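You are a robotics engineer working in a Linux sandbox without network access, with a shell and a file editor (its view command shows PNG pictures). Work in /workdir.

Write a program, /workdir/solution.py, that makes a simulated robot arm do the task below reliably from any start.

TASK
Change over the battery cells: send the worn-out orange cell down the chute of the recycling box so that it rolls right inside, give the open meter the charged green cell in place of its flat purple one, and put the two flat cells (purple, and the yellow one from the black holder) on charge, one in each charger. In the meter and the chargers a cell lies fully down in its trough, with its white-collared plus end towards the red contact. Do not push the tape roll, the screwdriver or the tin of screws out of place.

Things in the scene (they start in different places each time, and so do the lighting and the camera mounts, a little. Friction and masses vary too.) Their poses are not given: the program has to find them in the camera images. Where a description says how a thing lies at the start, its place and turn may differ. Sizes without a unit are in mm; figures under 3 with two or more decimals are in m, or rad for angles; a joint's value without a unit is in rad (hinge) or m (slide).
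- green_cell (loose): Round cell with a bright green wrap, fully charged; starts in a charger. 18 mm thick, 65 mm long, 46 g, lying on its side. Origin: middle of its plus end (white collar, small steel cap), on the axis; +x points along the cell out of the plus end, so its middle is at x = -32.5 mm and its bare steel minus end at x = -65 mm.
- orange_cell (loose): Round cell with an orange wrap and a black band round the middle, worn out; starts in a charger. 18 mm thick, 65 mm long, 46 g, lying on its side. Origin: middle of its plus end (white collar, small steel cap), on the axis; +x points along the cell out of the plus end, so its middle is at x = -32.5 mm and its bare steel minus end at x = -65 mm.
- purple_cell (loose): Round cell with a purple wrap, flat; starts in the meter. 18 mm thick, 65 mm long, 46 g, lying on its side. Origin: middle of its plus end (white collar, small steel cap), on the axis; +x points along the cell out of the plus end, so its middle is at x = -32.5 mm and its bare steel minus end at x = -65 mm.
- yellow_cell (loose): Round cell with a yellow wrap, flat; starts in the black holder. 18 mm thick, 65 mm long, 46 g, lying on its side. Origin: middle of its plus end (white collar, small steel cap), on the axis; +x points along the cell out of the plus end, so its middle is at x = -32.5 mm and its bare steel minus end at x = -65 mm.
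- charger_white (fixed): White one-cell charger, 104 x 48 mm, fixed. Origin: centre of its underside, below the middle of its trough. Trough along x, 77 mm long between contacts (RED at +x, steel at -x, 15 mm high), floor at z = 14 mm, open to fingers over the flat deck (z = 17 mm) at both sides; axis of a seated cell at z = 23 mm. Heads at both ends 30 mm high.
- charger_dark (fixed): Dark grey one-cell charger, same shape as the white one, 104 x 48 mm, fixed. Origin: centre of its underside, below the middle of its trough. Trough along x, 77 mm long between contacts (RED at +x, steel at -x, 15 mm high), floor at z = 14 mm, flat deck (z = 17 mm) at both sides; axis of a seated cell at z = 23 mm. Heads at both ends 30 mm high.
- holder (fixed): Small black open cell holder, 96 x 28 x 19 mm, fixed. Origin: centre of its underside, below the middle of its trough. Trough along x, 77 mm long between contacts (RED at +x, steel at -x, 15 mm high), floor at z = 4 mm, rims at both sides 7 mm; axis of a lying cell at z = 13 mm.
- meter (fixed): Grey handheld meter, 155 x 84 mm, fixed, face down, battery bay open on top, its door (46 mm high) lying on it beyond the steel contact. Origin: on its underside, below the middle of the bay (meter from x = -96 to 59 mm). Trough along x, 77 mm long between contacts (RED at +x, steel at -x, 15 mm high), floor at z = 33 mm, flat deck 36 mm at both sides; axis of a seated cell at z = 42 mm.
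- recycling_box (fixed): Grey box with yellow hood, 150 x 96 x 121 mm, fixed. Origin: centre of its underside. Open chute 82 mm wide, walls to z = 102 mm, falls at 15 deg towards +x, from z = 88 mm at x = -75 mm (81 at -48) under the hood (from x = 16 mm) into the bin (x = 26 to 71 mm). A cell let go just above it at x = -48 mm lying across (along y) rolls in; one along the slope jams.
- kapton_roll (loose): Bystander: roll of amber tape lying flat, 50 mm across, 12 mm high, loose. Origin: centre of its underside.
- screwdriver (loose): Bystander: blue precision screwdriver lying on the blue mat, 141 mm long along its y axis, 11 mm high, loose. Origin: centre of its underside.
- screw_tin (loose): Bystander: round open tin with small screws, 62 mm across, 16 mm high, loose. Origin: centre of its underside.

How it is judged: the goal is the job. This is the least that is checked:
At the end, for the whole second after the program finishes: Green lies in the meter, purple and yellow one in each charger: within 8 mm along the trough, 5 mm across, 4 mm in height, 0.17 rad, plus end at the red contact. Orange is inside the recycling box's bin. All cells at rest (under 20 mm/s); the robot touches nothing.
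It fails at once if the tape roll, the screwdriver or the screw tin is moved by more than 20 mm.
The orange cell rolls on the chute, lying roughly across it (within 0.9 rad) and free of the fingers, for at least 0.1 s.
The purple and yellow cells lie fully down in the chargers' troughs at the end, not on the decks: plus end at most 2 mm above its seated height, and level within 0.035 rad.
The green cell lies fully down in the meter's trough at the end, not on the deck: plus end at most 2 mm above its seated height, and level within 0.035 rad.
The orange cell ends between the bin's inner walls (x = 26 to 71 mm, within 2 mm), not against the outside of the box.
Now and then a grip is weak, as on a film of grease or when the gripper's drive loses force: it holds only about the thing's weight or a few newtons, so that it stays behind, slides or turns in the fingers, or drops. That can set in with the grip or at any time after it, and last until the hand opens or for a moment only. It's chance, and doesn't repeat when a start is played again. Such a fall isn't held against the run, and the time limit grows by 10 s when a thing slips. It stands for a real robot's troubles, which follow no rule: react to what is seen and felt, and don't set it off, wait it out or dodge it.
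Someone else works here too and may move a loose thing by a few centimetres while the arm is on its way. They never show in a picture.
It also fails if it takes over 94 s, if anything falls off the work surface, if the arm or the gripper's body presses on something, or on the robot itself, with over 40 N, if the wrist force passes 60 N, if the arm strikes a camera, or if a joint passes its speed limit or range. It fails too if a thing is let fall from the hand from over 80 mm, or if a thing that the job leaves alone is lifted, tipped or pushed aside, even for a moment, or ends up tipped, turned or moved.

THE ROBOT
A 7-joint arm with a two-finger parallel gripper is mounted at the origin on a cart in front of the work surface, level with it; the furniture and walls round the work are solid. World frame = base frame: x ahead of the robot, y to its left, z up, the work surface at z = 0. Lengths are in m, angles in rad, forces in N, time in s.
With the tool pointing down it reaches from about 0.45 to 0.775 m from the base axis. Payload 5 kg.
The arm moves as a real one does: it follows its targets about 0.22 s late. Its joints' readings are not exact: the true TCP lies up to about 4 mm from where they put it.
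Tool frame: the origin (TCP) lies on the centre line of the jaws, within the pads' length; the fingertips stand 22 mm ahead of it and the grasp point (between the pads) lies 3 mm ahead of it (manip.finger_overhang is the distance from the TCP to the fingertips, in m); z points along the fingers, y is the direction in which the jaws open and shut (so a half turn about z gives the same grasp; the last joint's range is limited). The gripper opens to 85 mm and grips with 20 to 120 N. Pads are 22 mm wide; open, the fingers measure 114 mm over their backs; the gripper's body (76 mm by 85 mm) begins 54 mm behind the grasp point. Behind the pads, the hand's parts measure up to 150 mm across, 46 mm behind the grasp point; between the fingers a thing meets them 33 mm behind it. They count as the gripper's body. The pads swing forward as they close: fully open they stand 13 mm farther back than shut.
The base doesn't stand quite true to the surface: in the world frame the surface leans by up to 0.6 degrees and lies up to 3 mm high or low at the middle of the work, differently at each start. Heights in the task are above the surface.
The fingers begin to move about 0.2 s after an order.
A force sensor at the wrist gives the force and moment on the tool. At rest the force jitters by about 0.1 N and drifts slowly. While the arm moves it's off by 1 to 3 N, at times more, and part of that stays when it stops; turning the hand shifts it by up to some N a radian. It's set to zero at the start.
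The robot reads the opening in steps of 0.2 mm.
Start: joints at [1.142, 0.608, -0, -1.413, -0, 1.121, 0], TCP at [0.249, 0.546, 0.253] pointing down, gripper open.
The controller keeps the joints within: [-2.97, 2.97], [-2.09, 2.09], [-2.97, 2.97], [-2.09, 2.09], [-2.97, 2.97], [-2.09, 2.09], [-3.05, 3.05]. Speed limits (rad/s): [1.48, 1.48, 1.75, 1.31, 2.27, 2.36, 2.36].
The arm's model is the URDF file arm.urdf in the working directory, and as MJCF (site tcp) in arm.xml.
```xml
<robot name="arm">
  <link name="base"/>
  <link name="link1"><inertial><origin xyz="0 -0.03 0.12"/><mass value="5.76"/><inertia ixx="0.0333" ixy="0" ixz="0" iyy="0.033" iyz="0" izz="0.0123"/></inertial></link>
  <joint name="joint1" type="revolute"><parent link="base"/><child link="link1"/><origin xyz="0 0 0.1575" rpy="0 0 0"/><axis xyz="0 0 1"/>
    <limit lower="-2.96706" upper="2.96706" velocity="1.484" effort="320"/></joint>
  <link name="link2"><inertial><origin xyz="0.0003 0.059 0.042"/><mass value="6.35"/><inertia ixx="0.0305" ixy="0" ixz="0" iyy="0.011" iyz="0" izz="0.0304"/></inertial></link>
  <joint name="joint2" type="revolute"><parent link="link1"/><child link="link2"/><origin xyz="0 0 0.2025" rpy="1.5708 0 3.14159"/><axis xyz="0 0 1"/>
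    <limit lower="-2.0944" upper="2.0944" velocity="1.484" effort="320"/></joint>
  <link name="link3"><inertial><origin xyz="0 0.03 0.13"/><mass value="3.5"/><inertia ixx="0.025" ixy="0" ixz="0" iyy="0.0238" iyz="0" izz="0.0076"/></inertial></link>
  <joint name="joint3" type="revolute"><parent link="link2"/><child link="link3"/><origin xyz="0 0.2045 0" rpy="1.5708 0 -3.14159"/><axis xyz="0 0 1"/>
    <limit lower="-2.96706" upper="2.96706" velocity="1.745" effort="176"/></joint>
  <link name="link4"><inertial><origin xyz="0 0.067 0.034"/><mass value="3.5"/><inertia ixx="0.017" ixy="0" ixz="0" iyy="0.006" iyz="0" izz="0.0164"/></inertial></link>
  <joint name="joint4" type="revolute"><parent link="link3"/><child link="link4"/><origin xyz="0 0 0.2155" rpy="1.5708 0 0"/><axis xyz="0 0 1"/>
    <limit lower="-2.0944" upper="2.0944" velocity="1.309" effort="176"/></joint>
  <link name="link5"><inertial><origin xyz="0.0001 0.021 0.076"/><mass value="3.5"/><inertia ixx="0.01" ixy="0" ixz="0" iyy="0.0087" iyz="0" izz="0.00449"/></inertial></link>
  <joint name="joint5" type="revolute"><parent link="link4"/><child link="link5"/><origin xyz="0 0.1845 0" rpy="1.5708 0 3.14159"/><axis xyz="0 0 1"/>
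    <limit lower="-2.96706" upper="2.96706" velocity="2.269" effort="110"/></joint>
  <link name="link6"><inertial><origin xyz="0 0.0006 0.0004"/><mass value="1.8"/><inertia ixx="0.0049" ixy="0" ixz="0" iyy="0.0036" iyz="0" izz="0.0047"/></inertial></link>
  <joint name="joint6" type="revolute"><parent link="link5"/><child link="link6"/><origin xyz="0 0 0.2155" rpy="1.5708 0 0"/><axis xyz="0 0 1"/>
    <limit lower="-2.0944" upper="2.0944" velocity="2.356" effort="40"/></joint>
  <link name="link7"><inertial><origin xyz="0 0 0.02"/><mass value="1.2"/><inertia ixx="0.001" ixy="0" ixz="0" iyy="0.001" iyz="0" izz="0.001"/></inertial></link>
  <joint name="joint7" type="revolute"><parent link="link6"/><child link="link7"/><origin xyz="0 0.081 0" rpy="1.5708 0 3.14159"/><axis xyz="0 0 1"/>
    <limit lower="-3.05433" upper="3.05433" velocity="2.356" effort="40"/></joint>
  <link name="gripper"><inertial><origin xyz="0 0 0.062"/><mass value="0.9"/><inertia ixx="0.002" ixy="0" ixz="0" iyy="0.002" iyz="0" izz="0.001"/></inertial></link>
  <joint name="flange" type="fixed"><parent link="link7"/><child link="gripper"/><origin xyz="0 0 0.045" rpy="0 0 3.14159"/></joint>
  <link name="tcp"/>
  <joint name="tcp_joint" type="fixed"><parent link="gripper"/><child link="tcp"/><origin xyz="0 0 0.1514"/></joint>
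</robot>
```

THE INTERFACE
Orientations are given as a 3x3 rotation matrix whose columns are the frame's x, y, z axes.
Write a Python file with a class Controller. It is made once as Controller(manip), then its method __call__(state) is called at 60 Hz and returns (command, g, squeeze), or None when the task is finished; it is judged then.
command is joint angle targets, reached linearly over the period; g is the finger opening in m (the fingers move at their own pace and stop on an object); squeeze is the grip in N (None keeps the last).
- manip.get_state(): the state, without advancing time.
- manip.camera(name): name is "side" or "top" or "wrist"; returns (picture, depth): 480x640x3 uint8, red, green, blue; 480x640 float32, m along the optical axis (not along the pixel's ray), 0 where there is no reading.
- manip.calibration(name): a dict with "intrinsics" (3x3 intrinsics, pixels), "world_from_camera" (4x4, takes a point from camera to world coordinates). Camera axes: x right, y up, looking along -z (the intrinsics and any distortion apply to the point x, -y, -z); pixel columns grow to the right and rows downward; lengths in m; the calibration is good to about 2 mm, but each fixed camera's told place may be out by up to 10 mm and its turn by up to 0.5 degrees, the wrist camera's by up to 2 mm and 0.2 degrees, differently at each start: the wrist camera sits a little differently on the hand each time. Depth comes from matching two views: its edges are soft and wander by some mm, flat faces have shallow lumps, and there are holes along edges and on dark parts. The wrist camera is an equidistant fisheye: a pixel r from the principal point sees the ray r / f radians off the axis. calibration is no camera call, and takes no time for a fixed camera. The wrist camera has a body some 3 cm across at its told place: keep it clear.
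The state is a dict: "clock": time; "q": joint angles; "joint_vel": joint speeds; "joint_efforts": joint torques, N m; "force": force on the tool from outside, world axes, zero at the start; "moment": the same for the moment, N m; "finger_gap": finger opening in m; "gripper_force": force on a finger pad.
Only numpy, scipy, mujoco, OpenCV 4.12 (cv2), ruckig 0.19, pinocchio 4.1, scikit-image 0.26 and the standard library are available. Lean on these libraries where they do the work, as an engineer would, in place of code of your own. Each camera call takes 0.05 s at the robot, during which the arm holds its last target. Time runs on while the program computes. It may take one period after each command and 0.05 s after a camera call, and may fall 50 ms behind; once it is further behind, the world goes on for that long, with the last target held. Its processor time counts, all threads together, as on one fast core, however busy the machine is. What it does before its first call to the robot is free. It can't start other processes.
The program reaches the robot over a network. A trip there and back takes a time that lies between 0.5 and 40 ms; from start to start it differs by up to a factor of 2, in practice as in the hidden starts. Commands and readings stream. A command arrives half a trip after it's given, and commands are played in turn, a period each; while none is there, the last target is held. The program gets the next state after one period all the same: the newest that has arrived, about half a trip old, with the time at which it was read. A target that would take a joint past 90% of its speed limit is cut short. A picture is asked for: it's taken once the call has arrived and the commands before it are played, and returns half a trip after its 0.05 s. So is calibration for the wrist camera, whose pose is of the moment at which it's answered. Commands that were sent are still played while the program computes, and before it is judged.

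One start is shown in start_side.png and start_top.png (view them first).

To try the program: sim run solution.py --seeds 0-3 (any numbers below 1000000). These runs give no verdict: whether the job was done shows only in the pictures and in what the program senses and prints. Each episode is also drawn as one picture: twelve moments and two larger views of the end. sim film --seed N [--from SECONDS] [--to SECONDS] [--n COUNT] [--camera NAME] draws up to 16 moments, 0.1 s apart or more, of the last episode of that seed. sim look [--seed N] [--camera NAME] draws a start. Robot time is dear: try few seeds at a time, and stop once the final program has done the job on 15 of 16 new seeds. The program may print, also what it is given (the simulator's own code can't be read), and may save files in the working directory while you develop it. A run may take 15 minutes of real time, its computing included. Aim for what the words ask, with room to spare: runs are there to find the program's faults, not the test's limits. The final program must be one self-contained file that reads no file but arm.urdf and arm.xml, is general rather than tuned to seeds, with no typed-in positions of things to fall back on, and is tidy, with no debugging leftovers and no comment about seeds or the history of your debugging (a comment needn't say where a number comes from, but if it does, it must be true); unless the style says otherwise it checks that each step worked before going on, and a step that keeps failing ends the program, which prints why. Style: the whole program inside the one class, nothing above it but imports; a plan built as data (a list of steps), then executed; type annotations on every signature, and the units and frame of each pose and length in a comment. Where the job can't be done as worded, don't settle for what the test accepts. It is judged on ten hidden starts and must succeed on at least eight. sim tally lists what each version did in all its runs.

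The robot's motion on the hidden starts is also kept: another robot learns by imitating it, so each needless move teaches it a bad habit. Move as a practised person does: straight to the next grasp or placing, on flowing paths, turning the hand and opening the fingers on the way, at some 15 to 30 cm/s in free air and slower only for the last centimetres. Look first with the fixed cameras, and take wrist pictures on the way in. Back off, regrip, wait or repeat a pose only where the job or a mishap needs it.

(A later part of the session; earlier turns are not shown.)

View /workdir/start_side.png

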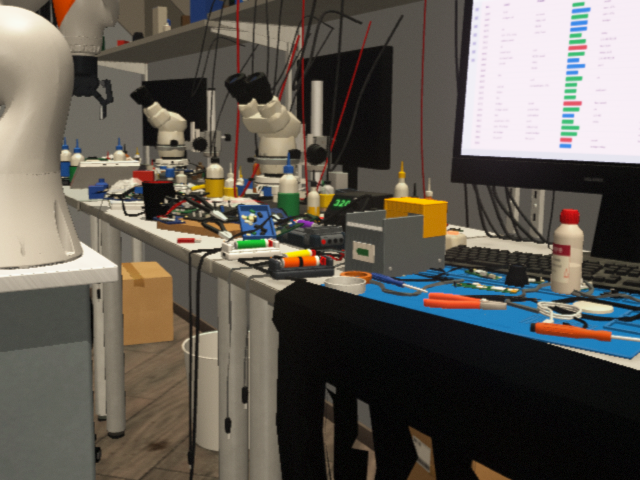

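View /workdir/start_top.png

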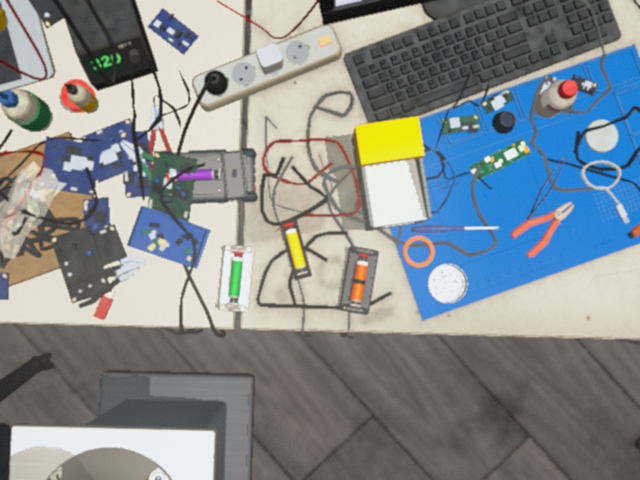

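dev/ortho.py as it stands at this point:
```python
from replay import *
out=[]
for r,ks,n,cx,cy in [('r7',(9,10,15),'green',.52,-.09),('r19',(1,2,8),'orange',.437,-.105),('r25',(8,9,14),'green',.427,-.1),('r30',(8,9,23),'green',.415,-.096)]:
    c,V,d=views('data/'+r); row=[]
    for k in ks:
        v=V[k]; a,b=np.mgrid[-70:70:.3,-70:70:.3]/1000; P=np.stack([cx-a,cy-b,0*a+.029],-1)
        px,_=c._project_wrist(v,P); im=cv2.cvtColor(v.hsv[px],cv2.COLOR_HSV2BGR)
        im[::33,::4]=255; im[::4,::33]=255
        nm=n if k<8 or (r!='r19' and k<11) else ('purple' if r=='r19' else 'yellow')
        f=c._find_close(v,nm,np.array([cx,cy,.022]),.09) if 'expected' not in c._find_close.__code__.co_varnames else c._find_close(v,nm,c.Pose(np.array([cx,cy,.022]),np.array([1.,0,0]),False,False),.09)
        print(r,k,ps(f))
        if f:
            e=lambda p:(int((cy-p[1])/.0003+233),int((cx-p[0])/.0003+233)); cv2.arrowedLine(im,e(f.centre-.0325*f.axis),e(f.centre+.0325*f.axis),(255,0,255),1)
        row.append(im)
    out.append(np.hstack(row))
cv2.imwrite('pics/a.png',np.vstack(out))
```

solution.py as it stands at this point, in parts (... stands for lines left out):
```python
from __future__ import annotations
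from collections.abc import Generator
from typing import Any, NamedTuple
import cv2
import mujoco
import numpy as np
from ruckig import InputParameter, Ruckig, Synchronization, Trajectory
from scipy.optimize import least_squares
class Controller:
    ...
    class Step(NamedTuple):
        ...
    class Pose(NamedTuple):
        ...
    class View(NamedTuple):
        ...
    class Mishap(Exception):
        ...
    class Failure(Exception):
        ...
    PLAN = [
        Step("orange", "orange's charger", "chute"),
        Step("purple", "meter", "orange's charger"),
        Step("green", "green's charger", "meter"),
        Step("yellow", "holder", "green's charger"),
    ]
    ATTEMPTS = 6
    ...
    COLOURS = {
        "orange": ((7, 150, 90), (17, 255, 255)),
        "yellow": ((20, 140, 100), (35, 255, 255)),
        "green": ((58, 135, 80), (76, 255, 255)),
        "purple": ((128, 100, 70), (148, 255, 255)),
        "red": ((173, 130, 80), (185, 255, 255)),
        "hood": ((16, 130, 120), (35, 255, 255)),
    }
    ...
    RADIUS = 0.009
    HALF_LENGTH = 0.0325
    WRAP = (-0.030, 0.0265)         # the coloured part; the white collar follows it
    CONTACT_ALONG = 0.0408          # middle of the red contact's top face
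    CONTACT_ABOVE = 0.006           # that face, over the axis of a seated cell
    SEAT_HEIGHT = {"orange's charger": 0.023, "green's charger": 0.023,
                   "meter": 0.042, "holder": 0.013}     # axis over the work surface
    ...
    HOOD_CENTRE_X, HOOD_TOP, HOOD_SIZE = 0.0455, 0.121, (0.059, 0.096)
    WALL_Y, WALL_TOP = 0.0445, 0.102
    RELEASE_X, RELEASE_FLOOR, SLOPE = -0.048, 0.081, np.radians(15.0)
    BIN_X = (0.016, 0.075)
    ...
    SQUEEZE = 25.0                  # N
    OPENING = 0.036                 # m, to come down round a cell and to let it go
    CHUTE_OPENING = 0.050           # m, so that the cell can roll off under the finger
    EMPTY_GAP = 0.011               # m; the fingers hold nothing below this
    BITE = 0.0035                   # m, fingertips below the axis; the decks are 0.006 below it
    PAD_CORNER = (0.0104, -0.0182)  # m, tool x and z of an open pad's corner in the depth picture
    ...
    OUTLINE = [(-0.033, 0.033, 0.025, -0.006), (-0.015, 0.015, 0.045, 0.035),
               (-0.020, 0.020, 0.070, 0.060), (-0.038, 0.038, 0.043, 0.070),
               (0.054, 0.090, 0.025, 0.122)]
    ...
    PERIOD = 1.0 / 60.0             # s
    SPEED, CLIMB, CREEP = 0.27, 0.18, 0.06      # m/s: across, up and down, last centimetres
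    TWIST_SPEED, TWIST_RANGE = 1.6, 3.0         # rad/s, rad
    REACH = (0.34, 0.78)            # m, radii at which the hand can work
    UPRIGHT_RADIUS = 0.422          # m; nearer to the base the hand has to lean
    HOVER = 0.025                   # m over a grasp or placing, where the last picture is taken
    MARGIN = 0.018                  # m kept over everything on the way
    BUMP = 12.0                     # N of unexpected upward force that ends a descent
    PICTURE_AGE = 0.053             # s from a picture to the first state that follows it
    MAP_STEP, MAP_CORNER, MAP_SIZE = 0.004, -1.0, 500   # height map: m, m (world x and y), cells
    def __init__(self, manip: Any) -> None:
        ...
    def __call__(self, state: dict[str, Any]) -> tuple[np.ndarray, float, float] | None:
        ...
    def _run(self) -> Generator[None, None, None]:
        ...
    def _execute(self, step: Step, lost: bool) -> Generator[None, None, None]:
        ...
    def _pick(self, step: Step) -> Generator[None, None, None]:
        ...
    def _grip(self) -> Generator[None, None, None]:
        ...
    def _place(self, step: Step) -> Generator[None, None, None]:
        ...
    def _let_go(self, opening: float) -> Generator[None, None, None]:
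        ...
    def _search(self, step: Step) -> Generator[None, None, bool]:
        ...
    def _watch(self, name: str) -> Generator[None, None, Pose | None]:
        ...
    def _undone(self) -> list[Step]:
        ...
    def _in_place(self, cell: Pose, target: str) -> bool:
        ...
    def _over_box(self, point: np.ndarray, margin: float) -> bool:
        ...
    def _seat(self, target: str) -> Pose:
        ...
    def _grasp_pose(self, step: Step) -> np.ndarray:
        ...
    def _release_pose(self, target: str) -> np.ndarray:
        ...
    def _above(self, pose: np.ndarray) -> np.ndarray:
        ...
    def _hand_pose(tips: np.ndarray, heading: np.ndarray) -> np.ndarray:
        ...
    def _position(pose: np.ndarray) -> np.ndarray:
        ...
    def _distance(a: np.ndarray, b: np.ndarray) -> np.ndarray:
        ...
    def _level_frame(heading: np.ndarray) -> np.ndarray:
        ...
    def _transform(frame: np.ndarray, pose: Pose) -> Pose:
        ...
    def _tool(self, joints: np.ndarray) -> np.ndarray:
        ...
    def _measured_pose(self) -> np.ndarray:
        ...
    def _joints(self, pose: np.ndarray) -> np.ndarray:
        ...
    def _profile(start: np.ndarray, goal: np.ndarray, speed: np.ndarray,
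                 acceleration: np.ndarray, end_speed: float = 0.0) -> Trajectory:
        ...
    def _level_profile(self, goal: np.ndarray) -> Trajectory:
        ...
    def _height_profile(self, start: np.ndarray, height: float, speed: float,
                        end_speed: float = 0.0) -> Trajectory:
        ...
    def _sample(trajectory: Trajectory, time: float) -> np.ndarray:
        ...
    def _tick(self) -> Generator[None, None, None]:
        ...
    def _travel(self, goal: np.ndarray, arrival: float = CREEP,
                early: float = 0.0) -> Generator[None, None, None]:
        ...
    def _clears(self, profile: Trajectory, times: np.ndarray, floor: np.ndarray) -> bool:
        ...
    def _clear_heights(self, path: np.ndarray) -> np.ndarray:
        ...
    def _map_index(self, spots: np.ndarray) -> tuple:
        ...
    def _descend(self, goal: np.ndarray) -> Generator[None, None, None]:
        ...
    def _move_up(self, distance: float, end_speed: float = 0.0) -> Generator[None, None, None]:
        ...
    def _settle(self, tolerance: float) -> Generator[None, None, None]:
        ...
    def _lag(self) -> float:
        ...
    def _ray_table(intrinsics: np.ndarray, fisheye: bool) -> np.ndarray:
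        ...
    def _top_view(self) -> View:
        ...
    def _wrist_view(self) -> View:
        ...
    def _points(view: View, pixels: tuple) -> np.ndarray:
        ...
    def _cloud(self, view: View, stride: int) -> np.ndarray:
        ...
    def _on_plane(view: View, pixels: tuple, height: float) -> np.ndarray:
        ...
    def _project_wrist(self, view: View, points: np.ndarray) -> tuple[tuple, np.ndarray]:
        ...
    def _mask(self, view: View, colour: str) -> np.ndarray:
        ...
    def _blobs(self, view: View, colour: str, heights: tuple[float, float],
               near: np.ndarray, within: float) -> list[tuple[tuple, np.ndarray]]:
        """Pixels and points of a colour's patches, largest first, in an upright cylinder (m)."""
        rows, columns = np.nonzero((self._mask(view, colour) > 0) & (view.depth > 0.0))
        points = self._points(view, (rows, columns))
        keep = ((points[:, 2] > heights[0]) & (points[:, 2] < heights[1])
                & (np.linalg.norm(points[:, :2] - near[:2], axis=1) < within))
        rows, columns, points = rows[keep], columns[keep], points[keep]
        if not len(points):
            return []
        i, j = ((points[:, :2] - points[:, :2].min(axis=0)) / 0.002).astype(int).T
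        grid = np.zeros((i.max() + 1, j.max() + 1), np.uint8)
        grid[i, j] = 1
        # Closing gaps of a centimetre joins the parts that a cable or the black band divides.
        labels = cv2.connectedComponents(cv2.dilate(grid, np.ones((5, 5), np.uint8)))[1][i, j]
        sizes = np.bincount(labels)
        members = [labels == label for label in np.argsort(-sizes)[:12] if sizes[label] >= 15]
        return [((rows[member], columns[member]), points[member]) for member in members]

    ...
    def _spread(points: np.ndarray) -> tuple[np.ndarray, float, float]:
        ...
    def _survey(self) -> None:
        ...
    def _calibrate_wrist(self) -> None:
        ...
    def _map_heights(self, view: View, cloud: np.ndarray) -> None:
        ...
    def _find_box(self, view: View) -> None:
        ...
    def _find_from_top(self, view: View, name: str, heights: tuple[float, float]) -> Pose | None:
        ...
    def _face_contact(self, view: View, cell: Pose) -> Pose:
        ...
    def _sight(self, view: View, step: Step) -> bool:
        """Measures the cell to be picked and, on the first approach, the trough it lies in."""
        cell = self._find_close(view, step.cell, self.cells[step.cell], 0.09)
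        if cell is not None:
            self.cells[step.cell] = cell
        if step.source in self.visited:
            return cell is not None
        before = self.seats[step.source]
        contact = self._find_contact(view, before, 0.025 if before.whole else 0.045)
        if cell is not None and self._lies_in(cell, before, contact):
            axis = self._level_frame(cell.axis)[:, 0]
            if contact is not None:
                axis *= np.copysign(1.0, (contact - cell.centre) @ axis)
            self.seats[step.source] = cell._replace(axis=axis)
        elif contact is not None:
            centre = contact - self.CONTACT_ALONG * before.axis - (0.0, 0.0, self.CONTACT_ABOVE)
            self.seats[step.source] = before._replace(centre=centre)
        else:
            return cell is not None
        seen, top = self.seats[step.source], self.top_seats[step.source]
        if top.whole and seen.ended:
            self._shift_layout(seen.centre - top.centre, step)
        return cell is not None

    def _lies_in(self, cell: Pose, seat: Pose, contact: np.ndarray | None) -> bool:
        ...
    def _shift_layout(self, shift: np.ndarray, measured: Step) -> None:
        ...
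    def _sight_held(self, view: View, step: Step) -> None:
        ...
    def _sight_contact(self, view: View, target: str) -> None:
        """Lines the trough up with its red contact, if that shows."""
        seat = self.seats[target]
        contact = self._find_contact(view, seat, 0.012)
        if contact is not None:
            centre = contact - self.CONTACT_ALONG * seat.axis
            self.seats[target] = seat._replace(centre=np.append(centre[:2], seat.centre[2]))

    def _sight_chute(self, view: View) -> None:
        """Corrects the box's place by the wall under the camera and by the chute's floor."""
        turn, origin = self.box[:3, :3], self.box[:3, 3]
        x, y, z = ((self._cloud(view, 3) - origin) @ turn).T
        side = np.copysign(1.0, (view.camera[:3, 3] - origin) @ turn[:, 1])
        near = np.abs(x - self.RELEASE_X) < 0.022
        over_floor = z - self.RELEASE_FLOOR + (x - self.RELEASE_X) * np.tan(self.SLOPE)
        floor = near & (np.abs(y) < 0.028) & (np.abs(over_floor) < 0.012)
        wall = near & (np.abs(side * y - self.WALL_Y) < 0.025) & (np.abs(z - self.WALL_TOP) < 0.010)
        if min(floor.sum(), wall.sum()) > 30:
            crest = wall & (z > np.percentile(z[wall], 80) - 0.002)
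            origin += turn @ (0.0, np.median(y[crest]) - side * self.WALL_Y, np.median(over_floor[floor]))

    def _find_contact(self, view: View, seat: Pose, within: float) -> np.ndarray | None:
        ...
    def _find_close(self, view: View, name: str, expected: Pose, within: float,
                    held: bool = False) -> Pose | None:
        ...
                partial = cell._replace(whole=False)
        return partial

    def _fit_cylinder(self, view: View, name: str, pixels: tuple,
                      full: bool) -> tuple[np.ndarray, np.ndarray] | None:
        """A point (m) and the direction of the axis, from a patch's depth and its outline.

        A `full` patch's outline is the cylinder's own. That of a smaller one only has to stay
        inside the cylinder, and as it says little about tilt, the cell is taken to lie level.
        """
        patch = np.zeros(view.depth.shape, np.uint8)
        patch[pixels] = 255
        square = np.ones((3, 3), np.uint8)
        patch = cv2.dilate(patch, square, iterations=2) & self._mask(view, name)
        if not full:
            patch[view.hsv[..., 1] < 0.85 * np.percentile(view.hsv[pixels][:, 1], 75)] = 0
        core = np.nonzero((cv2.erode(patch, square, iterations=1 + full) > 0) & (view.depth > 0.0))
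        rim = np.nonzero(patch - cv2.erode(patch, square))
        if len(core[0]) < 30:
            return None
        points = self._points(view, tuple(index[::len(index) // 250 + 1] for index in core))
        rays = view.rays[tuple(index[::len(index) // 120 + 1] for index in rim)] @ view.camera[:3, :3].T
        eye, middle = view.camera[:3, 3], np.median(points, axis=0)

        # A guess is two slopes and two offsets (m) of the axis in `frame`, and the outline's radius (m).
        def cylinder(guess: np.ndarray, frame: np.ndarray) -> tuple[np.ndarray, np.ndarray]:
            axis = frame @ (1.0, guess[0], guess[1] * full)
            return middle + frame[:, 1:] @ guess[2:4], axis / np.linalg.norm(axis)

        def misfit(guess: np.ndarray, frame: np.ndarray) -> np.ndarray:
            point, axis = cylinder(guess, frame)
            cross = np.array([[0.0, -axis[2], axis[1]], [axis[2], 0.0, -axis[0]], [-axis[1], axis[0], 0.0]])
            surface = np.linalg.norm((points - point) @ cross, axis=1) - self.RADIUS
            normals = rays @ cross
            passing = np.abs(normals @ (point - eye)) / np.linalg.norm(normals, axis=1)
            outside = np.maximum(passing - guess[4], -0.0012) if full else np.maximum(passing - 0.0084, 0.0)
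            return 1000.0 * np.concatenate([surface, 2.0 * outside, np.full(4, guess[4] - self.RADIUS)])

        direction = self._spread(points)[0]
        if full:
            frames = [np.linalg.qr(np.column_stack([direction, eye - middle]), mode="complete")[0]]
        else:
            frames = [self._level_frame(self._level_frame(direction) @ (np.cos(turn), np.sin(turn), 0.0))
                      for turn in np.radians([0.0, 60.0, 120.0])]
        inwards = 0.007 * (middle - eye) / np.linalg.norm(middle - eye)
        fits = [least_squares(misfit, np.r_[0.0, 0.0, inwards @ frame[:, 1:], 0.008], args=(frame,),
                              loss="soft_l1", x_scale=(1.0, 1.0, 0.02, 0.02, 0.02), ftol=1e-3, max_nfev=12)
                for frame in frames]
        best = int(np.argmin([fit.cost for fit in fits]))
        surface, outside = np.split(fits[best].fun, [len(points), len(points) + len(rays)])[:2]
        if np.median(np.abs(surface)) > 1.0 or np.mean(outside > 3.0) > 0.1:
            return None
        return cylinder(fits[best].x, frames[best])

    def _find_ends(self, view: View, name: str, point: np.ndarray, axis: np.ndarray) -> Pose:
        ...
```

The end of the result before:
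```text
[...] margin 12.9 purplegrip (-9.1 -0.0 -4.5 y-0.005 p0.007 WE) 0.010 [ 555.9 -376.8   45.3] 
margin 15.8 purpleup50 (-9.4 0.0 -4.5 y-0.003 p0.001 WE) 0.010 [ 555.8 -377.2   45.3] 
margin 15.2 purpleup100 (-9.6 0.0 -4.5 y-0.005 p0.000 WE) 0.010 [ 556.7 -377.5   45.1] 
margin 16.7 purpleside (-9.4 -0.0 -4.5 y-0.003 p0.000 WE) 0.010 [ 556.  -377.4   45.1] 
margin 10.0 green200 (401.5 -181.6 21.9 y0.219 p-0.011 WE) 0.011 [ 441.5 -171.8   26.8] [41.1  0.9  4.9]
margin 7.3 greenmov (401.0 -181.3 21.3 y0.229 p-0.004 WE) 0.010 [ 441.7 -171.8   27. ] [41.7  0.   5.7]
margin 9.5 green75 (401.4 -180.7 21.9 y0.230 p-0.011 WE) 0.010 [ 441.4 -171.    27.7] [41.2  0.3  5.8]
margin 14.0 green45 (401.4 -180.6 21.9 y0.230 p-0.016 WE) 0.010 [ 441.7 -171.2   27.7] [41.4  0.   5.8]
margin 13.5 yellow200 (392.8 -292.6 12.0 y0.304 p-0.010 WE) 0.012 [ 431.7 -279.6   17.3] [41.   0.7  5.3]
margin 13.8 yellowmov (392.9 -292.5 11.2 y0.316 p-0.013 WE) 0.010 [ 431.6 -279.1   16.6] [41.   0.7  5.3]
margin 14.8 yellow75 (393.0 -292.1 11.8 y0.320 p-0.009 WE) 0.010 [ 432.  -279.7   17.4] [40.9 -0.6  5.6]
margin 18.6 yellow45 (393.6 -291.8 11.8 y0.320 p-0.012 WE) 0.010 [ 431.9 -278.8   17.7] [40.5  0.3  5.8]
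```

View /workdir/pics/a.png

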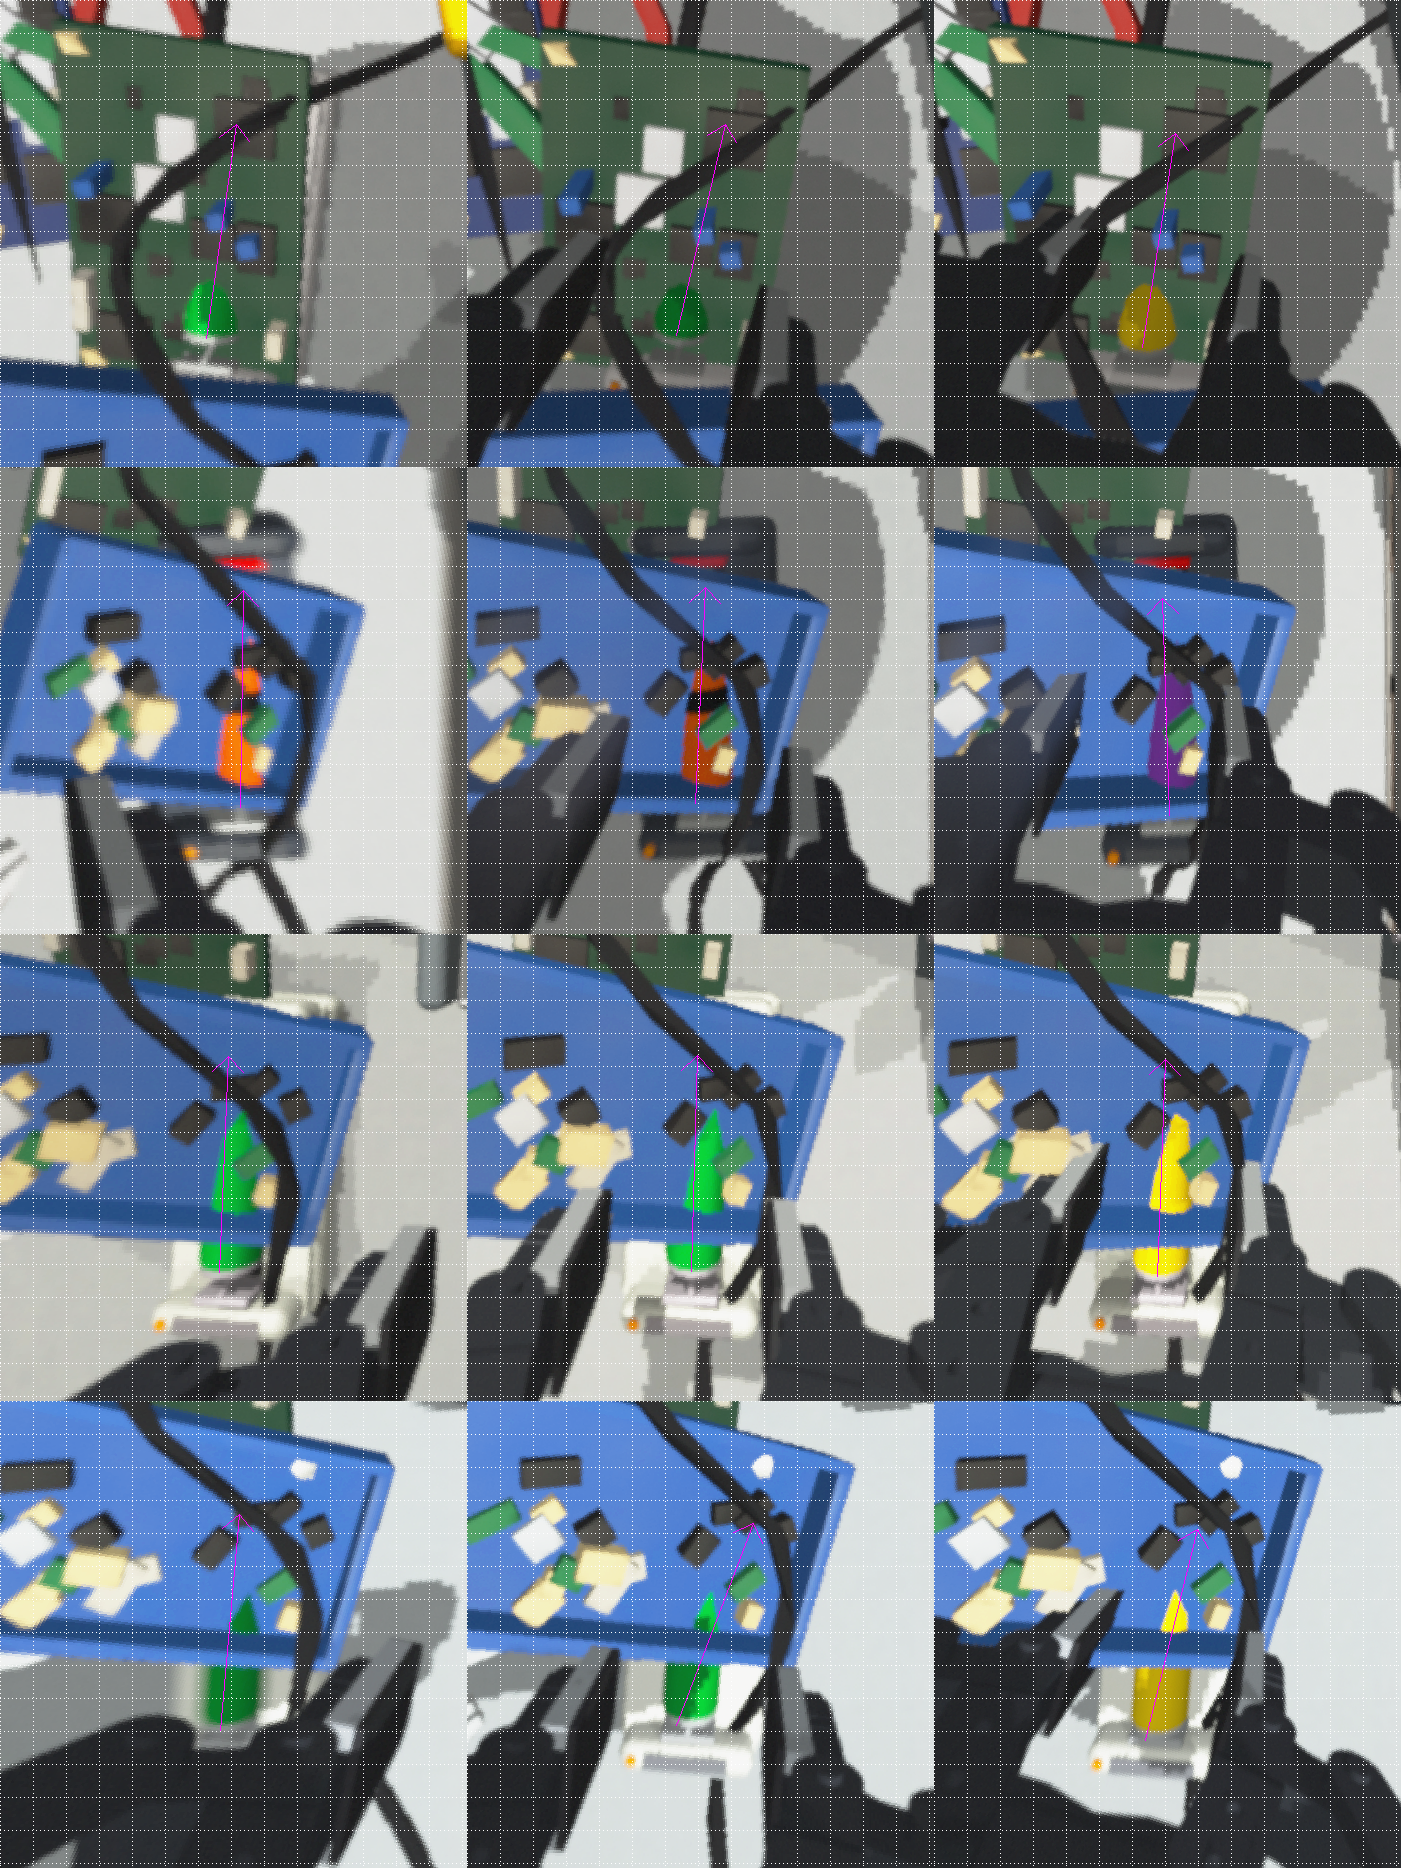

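```bash
cd /workdir; cat > dev/ed.py <<'E'
s=open('/workdir/solution.py').read()
def rep(a,b):
    global s
    assert s.count(a)==1,(s.count(a),a)
    s=s.replace(a,b)
def between(a,b,new):
    global s
    i=s.index(a); j=s.index(b,i); s=s[:i]+new+s[j:]
def save(): open('/workdir/solution.py','w').write(s)
E
cat > /tmp/e.py <<'E'
exec(open('/workdir/dev/ed.py').read())
rep('''        A `full` patch's outline is the cylinder's own. That of a smaller one only has to stay
        inside the cylinder, and as it says little about tilt, the cell is taken to lie level.
''','''        Where the depth drops away, the outline is the cylinder's own; elsewhere something hides
        the cell. A patch that is not `full` says little about tilt and is taken to lie level.
''')
rep('''        rays = view.rays[tuple(index[::len(index) // 120 + 1] for index in rim)] @ view.camera[:3, :3].T
        eye, middle = view.camera[:3, 3], np.median(points, axis=0)
''','''        rim = tuple(index[::len(index) // 120 + 1] for index in rim)
        rays = view.rays[rim] @ view.camera[:3, :3].T
        eye, middle = view.camera[:3, 3], np.median(points, axis=0)
        beside = eye[2] + rays[:, 2] * cv2.dilate(view.depth, square, iterations=4)[rim]
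        pull = np.where(full | (beside < middle[2] - 0.009), -0.0012, 0.0)
''')
rep("iterations=1 + full","iterations=2")
between("            outside = np.maximum(passing","\n        direction =",'''            outside = np.maximum(passing - guess[4], pull)
            return 1000.0 * np.concatenate([surface, 2.0 * outside, np.full(16, 2.0 * (guess[4] - 0.0084))])
''')
rep("inwards @ frame[:, 1:], 0.008]","inwards @ frame[:, 1:], 0.0084]")
rep("cv2.dilate(grid, np.ones((5, 5), np.uint8)))[1]","cv2.dilate(grid, np.ones((7, 7), np.uint8)))[1]")
rep("Closing gaps of a centimetre joins","Closing gaps of 12 mm joins")
between("        if contact is not None:\n            centre = contact - self.CONTACT_ALONG * seat.axis\n","    def _sight_chute",'''        if contact is not None:
            axis = self._level_frame(contact - (seat.centre - 0.015 * seat.axis))[:, 0]
            centre = (seat.centre + contact - self.CONTACT_ALONG * axis) / 2.0
            self.seats[target] = seat._replace(centre=np.append(centre[:2], seat.centre[2]), axis=axis)

''')
save()
E
python /tmp/e.py; python dev/ortho.py; python dev/off.py | sed -n '33,$p' | cut -c1-80 | paste - -
```

```text
margin 5.8 r7 9 (520.5 -84.8 23.9 y-0.067 p0.000 -E)
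margin 7.2 r7 10 (520.4 -91.7 24.5 y-0.292 p0.000 -E)
margin 7.6 r7 15 (518.1 -85.1 24.7 y-0.052 p-0.000 -E)
margin -0.0 r19 1 (437.1 -105.5 21.2 y0.003 p-0.000 -E)
margin 0.0 r19 2 (439.2 -105.5 21.8 y-0.063 p-0.000 --)
margin -0.4 r19 8 (435.0 -104.4 22.5 y-0.001 p-0.000 -E)
margin 4.6 r25 8 (427.3 -97.8 22.2 y-0.015 p-0.000 -E)
margin 4.4 r25 9 (428.0 -98.4 22.8 y-0.057 p-0.000 -E)
margin 6.9 r25 14 (426.6 -98.8 22.1 y-0.051 p-0.000 -E)
margin 2.0 r30 8 (418.7 -95.8 19.6 y-0.103 p-0.000 -E)
margin -0.9 r30 9 (417.9 -100.6 19.1 y-0.364 p0.007 -E)
margin 6.2 r30 23 (415.1 -95.3 19.2 y-0.153 p-0.000 -E)
margin 12.7 orange200 (376.8 -387.5 22.0 y-0.051 p-0.009 WE) 0.031 [ 418.4 -389.	margin 13.5 orangemov (377.0 -387.7 21.3 y-0.045 p-0.006 WE) 0.026 [ 418.  -389.
margin 12.1 orange75 (377.1 -387.6 21.9 y-0.040 p-0.019 WE) 0.026 [ 418.3 -388.7	margin 14.6 orange45 (377.2 -387.6 21.9 y-0.038 p-0.014 WE) 0.027 [ 418.3 -388.9
margin 15.9 orangedown (377.5 -387.4 21.8 y-0.044 p-0.019 WE) 0.017 [ 418.4 -388	margin 15.5 orangegrip (10.4 0.2 -6.0 y0.018 p0.010 WE) 0.015 [ 418.3 -388.8   2
margin 17.8 orangeup50 (10.2 0.3 -5.6 y0.017 p0.041 WE) 0.015 [ 418.  -388.5   2	margin 16.7 orangeup100 (10.0 0.1 -5.6 y0.007 p0.042 WE) 0.014 [ 418.2 -389.3   
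margin 15.4 orangeside (9.9 0.0 -3.2 y0.005 p0.137 WE) 0.014 [ 418.1 -388.    27	margin 14.9 purple200 (555.6 -419.3 39.2 y1.555 p-0.007 WE) 0.013 [ 556.6 -378. 
margin 11.4 purplemov (555.9 -418.8 37.5 y1.557 p-0.003 WE) 0.012 [ 556.5 -378. 	margin 12.9 purple75 (555.9 -418.9 39.1 y1.566 p-0.006 WE) 0.013 [ 555.9 -377.2 
margin 15.0 purple45 (555.9 -418.5 39.2 y1.565 p-0.001 WE) 0.013 [ 556.7 -377.2 	margin 15.1 purpledown (555.9 -417.9 39.1 y1.565 p0.000 WE) 0.014 [ 556.3 -376.8
margin 12.9 purplegrip (-9.1 -0.0 -4.5 y-0.005 p0.007 WE) 0.013 [ 555.9 -376.8  	margin 15.8 purpleup50 (-9.4 0.0 -4.5 y-0.003 p0.001 WE) 0.013 [ 555.8 -377.2   
margin 15.2 purpleup100 (-9.6 0.0 -4.5 y-0.005 p0.000 WE) 0.013 [ 556.7 -377.5  	margin 16.7 purpleside (-9.4 -0.0 -4.5 y-0.003 p0.000 WE) 0.013 [ 556.  -377.4  
margin 9.4 green200 (401.2 -180.1 22.0 y0.226 p-0.012 WE) 0.014 [ 441.5 -171.8  	margin 7.3 greenmov (401.2 -182.0 21.3 y0.256 p-0.001 WE) 0.012 [ 441.7 -171.8  
margin 8.6 green75 (401.4 -180.6 21.9 y0.233 p-0.011 WE) 0.013 [ 441.4 -171.    	margin 13.8 green45 (401.4 -180.6 21.9 y0.231 p-0.016 WE) 0.014 [ 441.7 -171.2  
margin 13.0 yellow200 (393.0 -292.5 12.0 y0.299 p-0.010 WE) 0.013 [ 431.7 -279.6	margin 14.1 yellowmov (392.9 -292.5 11.2 y0.314 p-0.013 WE) 0.012 [ 431.6 -279.1
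margin 14.8 yellow75 (393.0 -292.1 11.9 y0.320 p-0.009 WE) 0.014 [ 432.  -279.7 	margin 18.4 yellow45 (393.6 -291.8 11.8 y0.319 p-0.013 WE) 0.014 [ 431.9 -278.8
```

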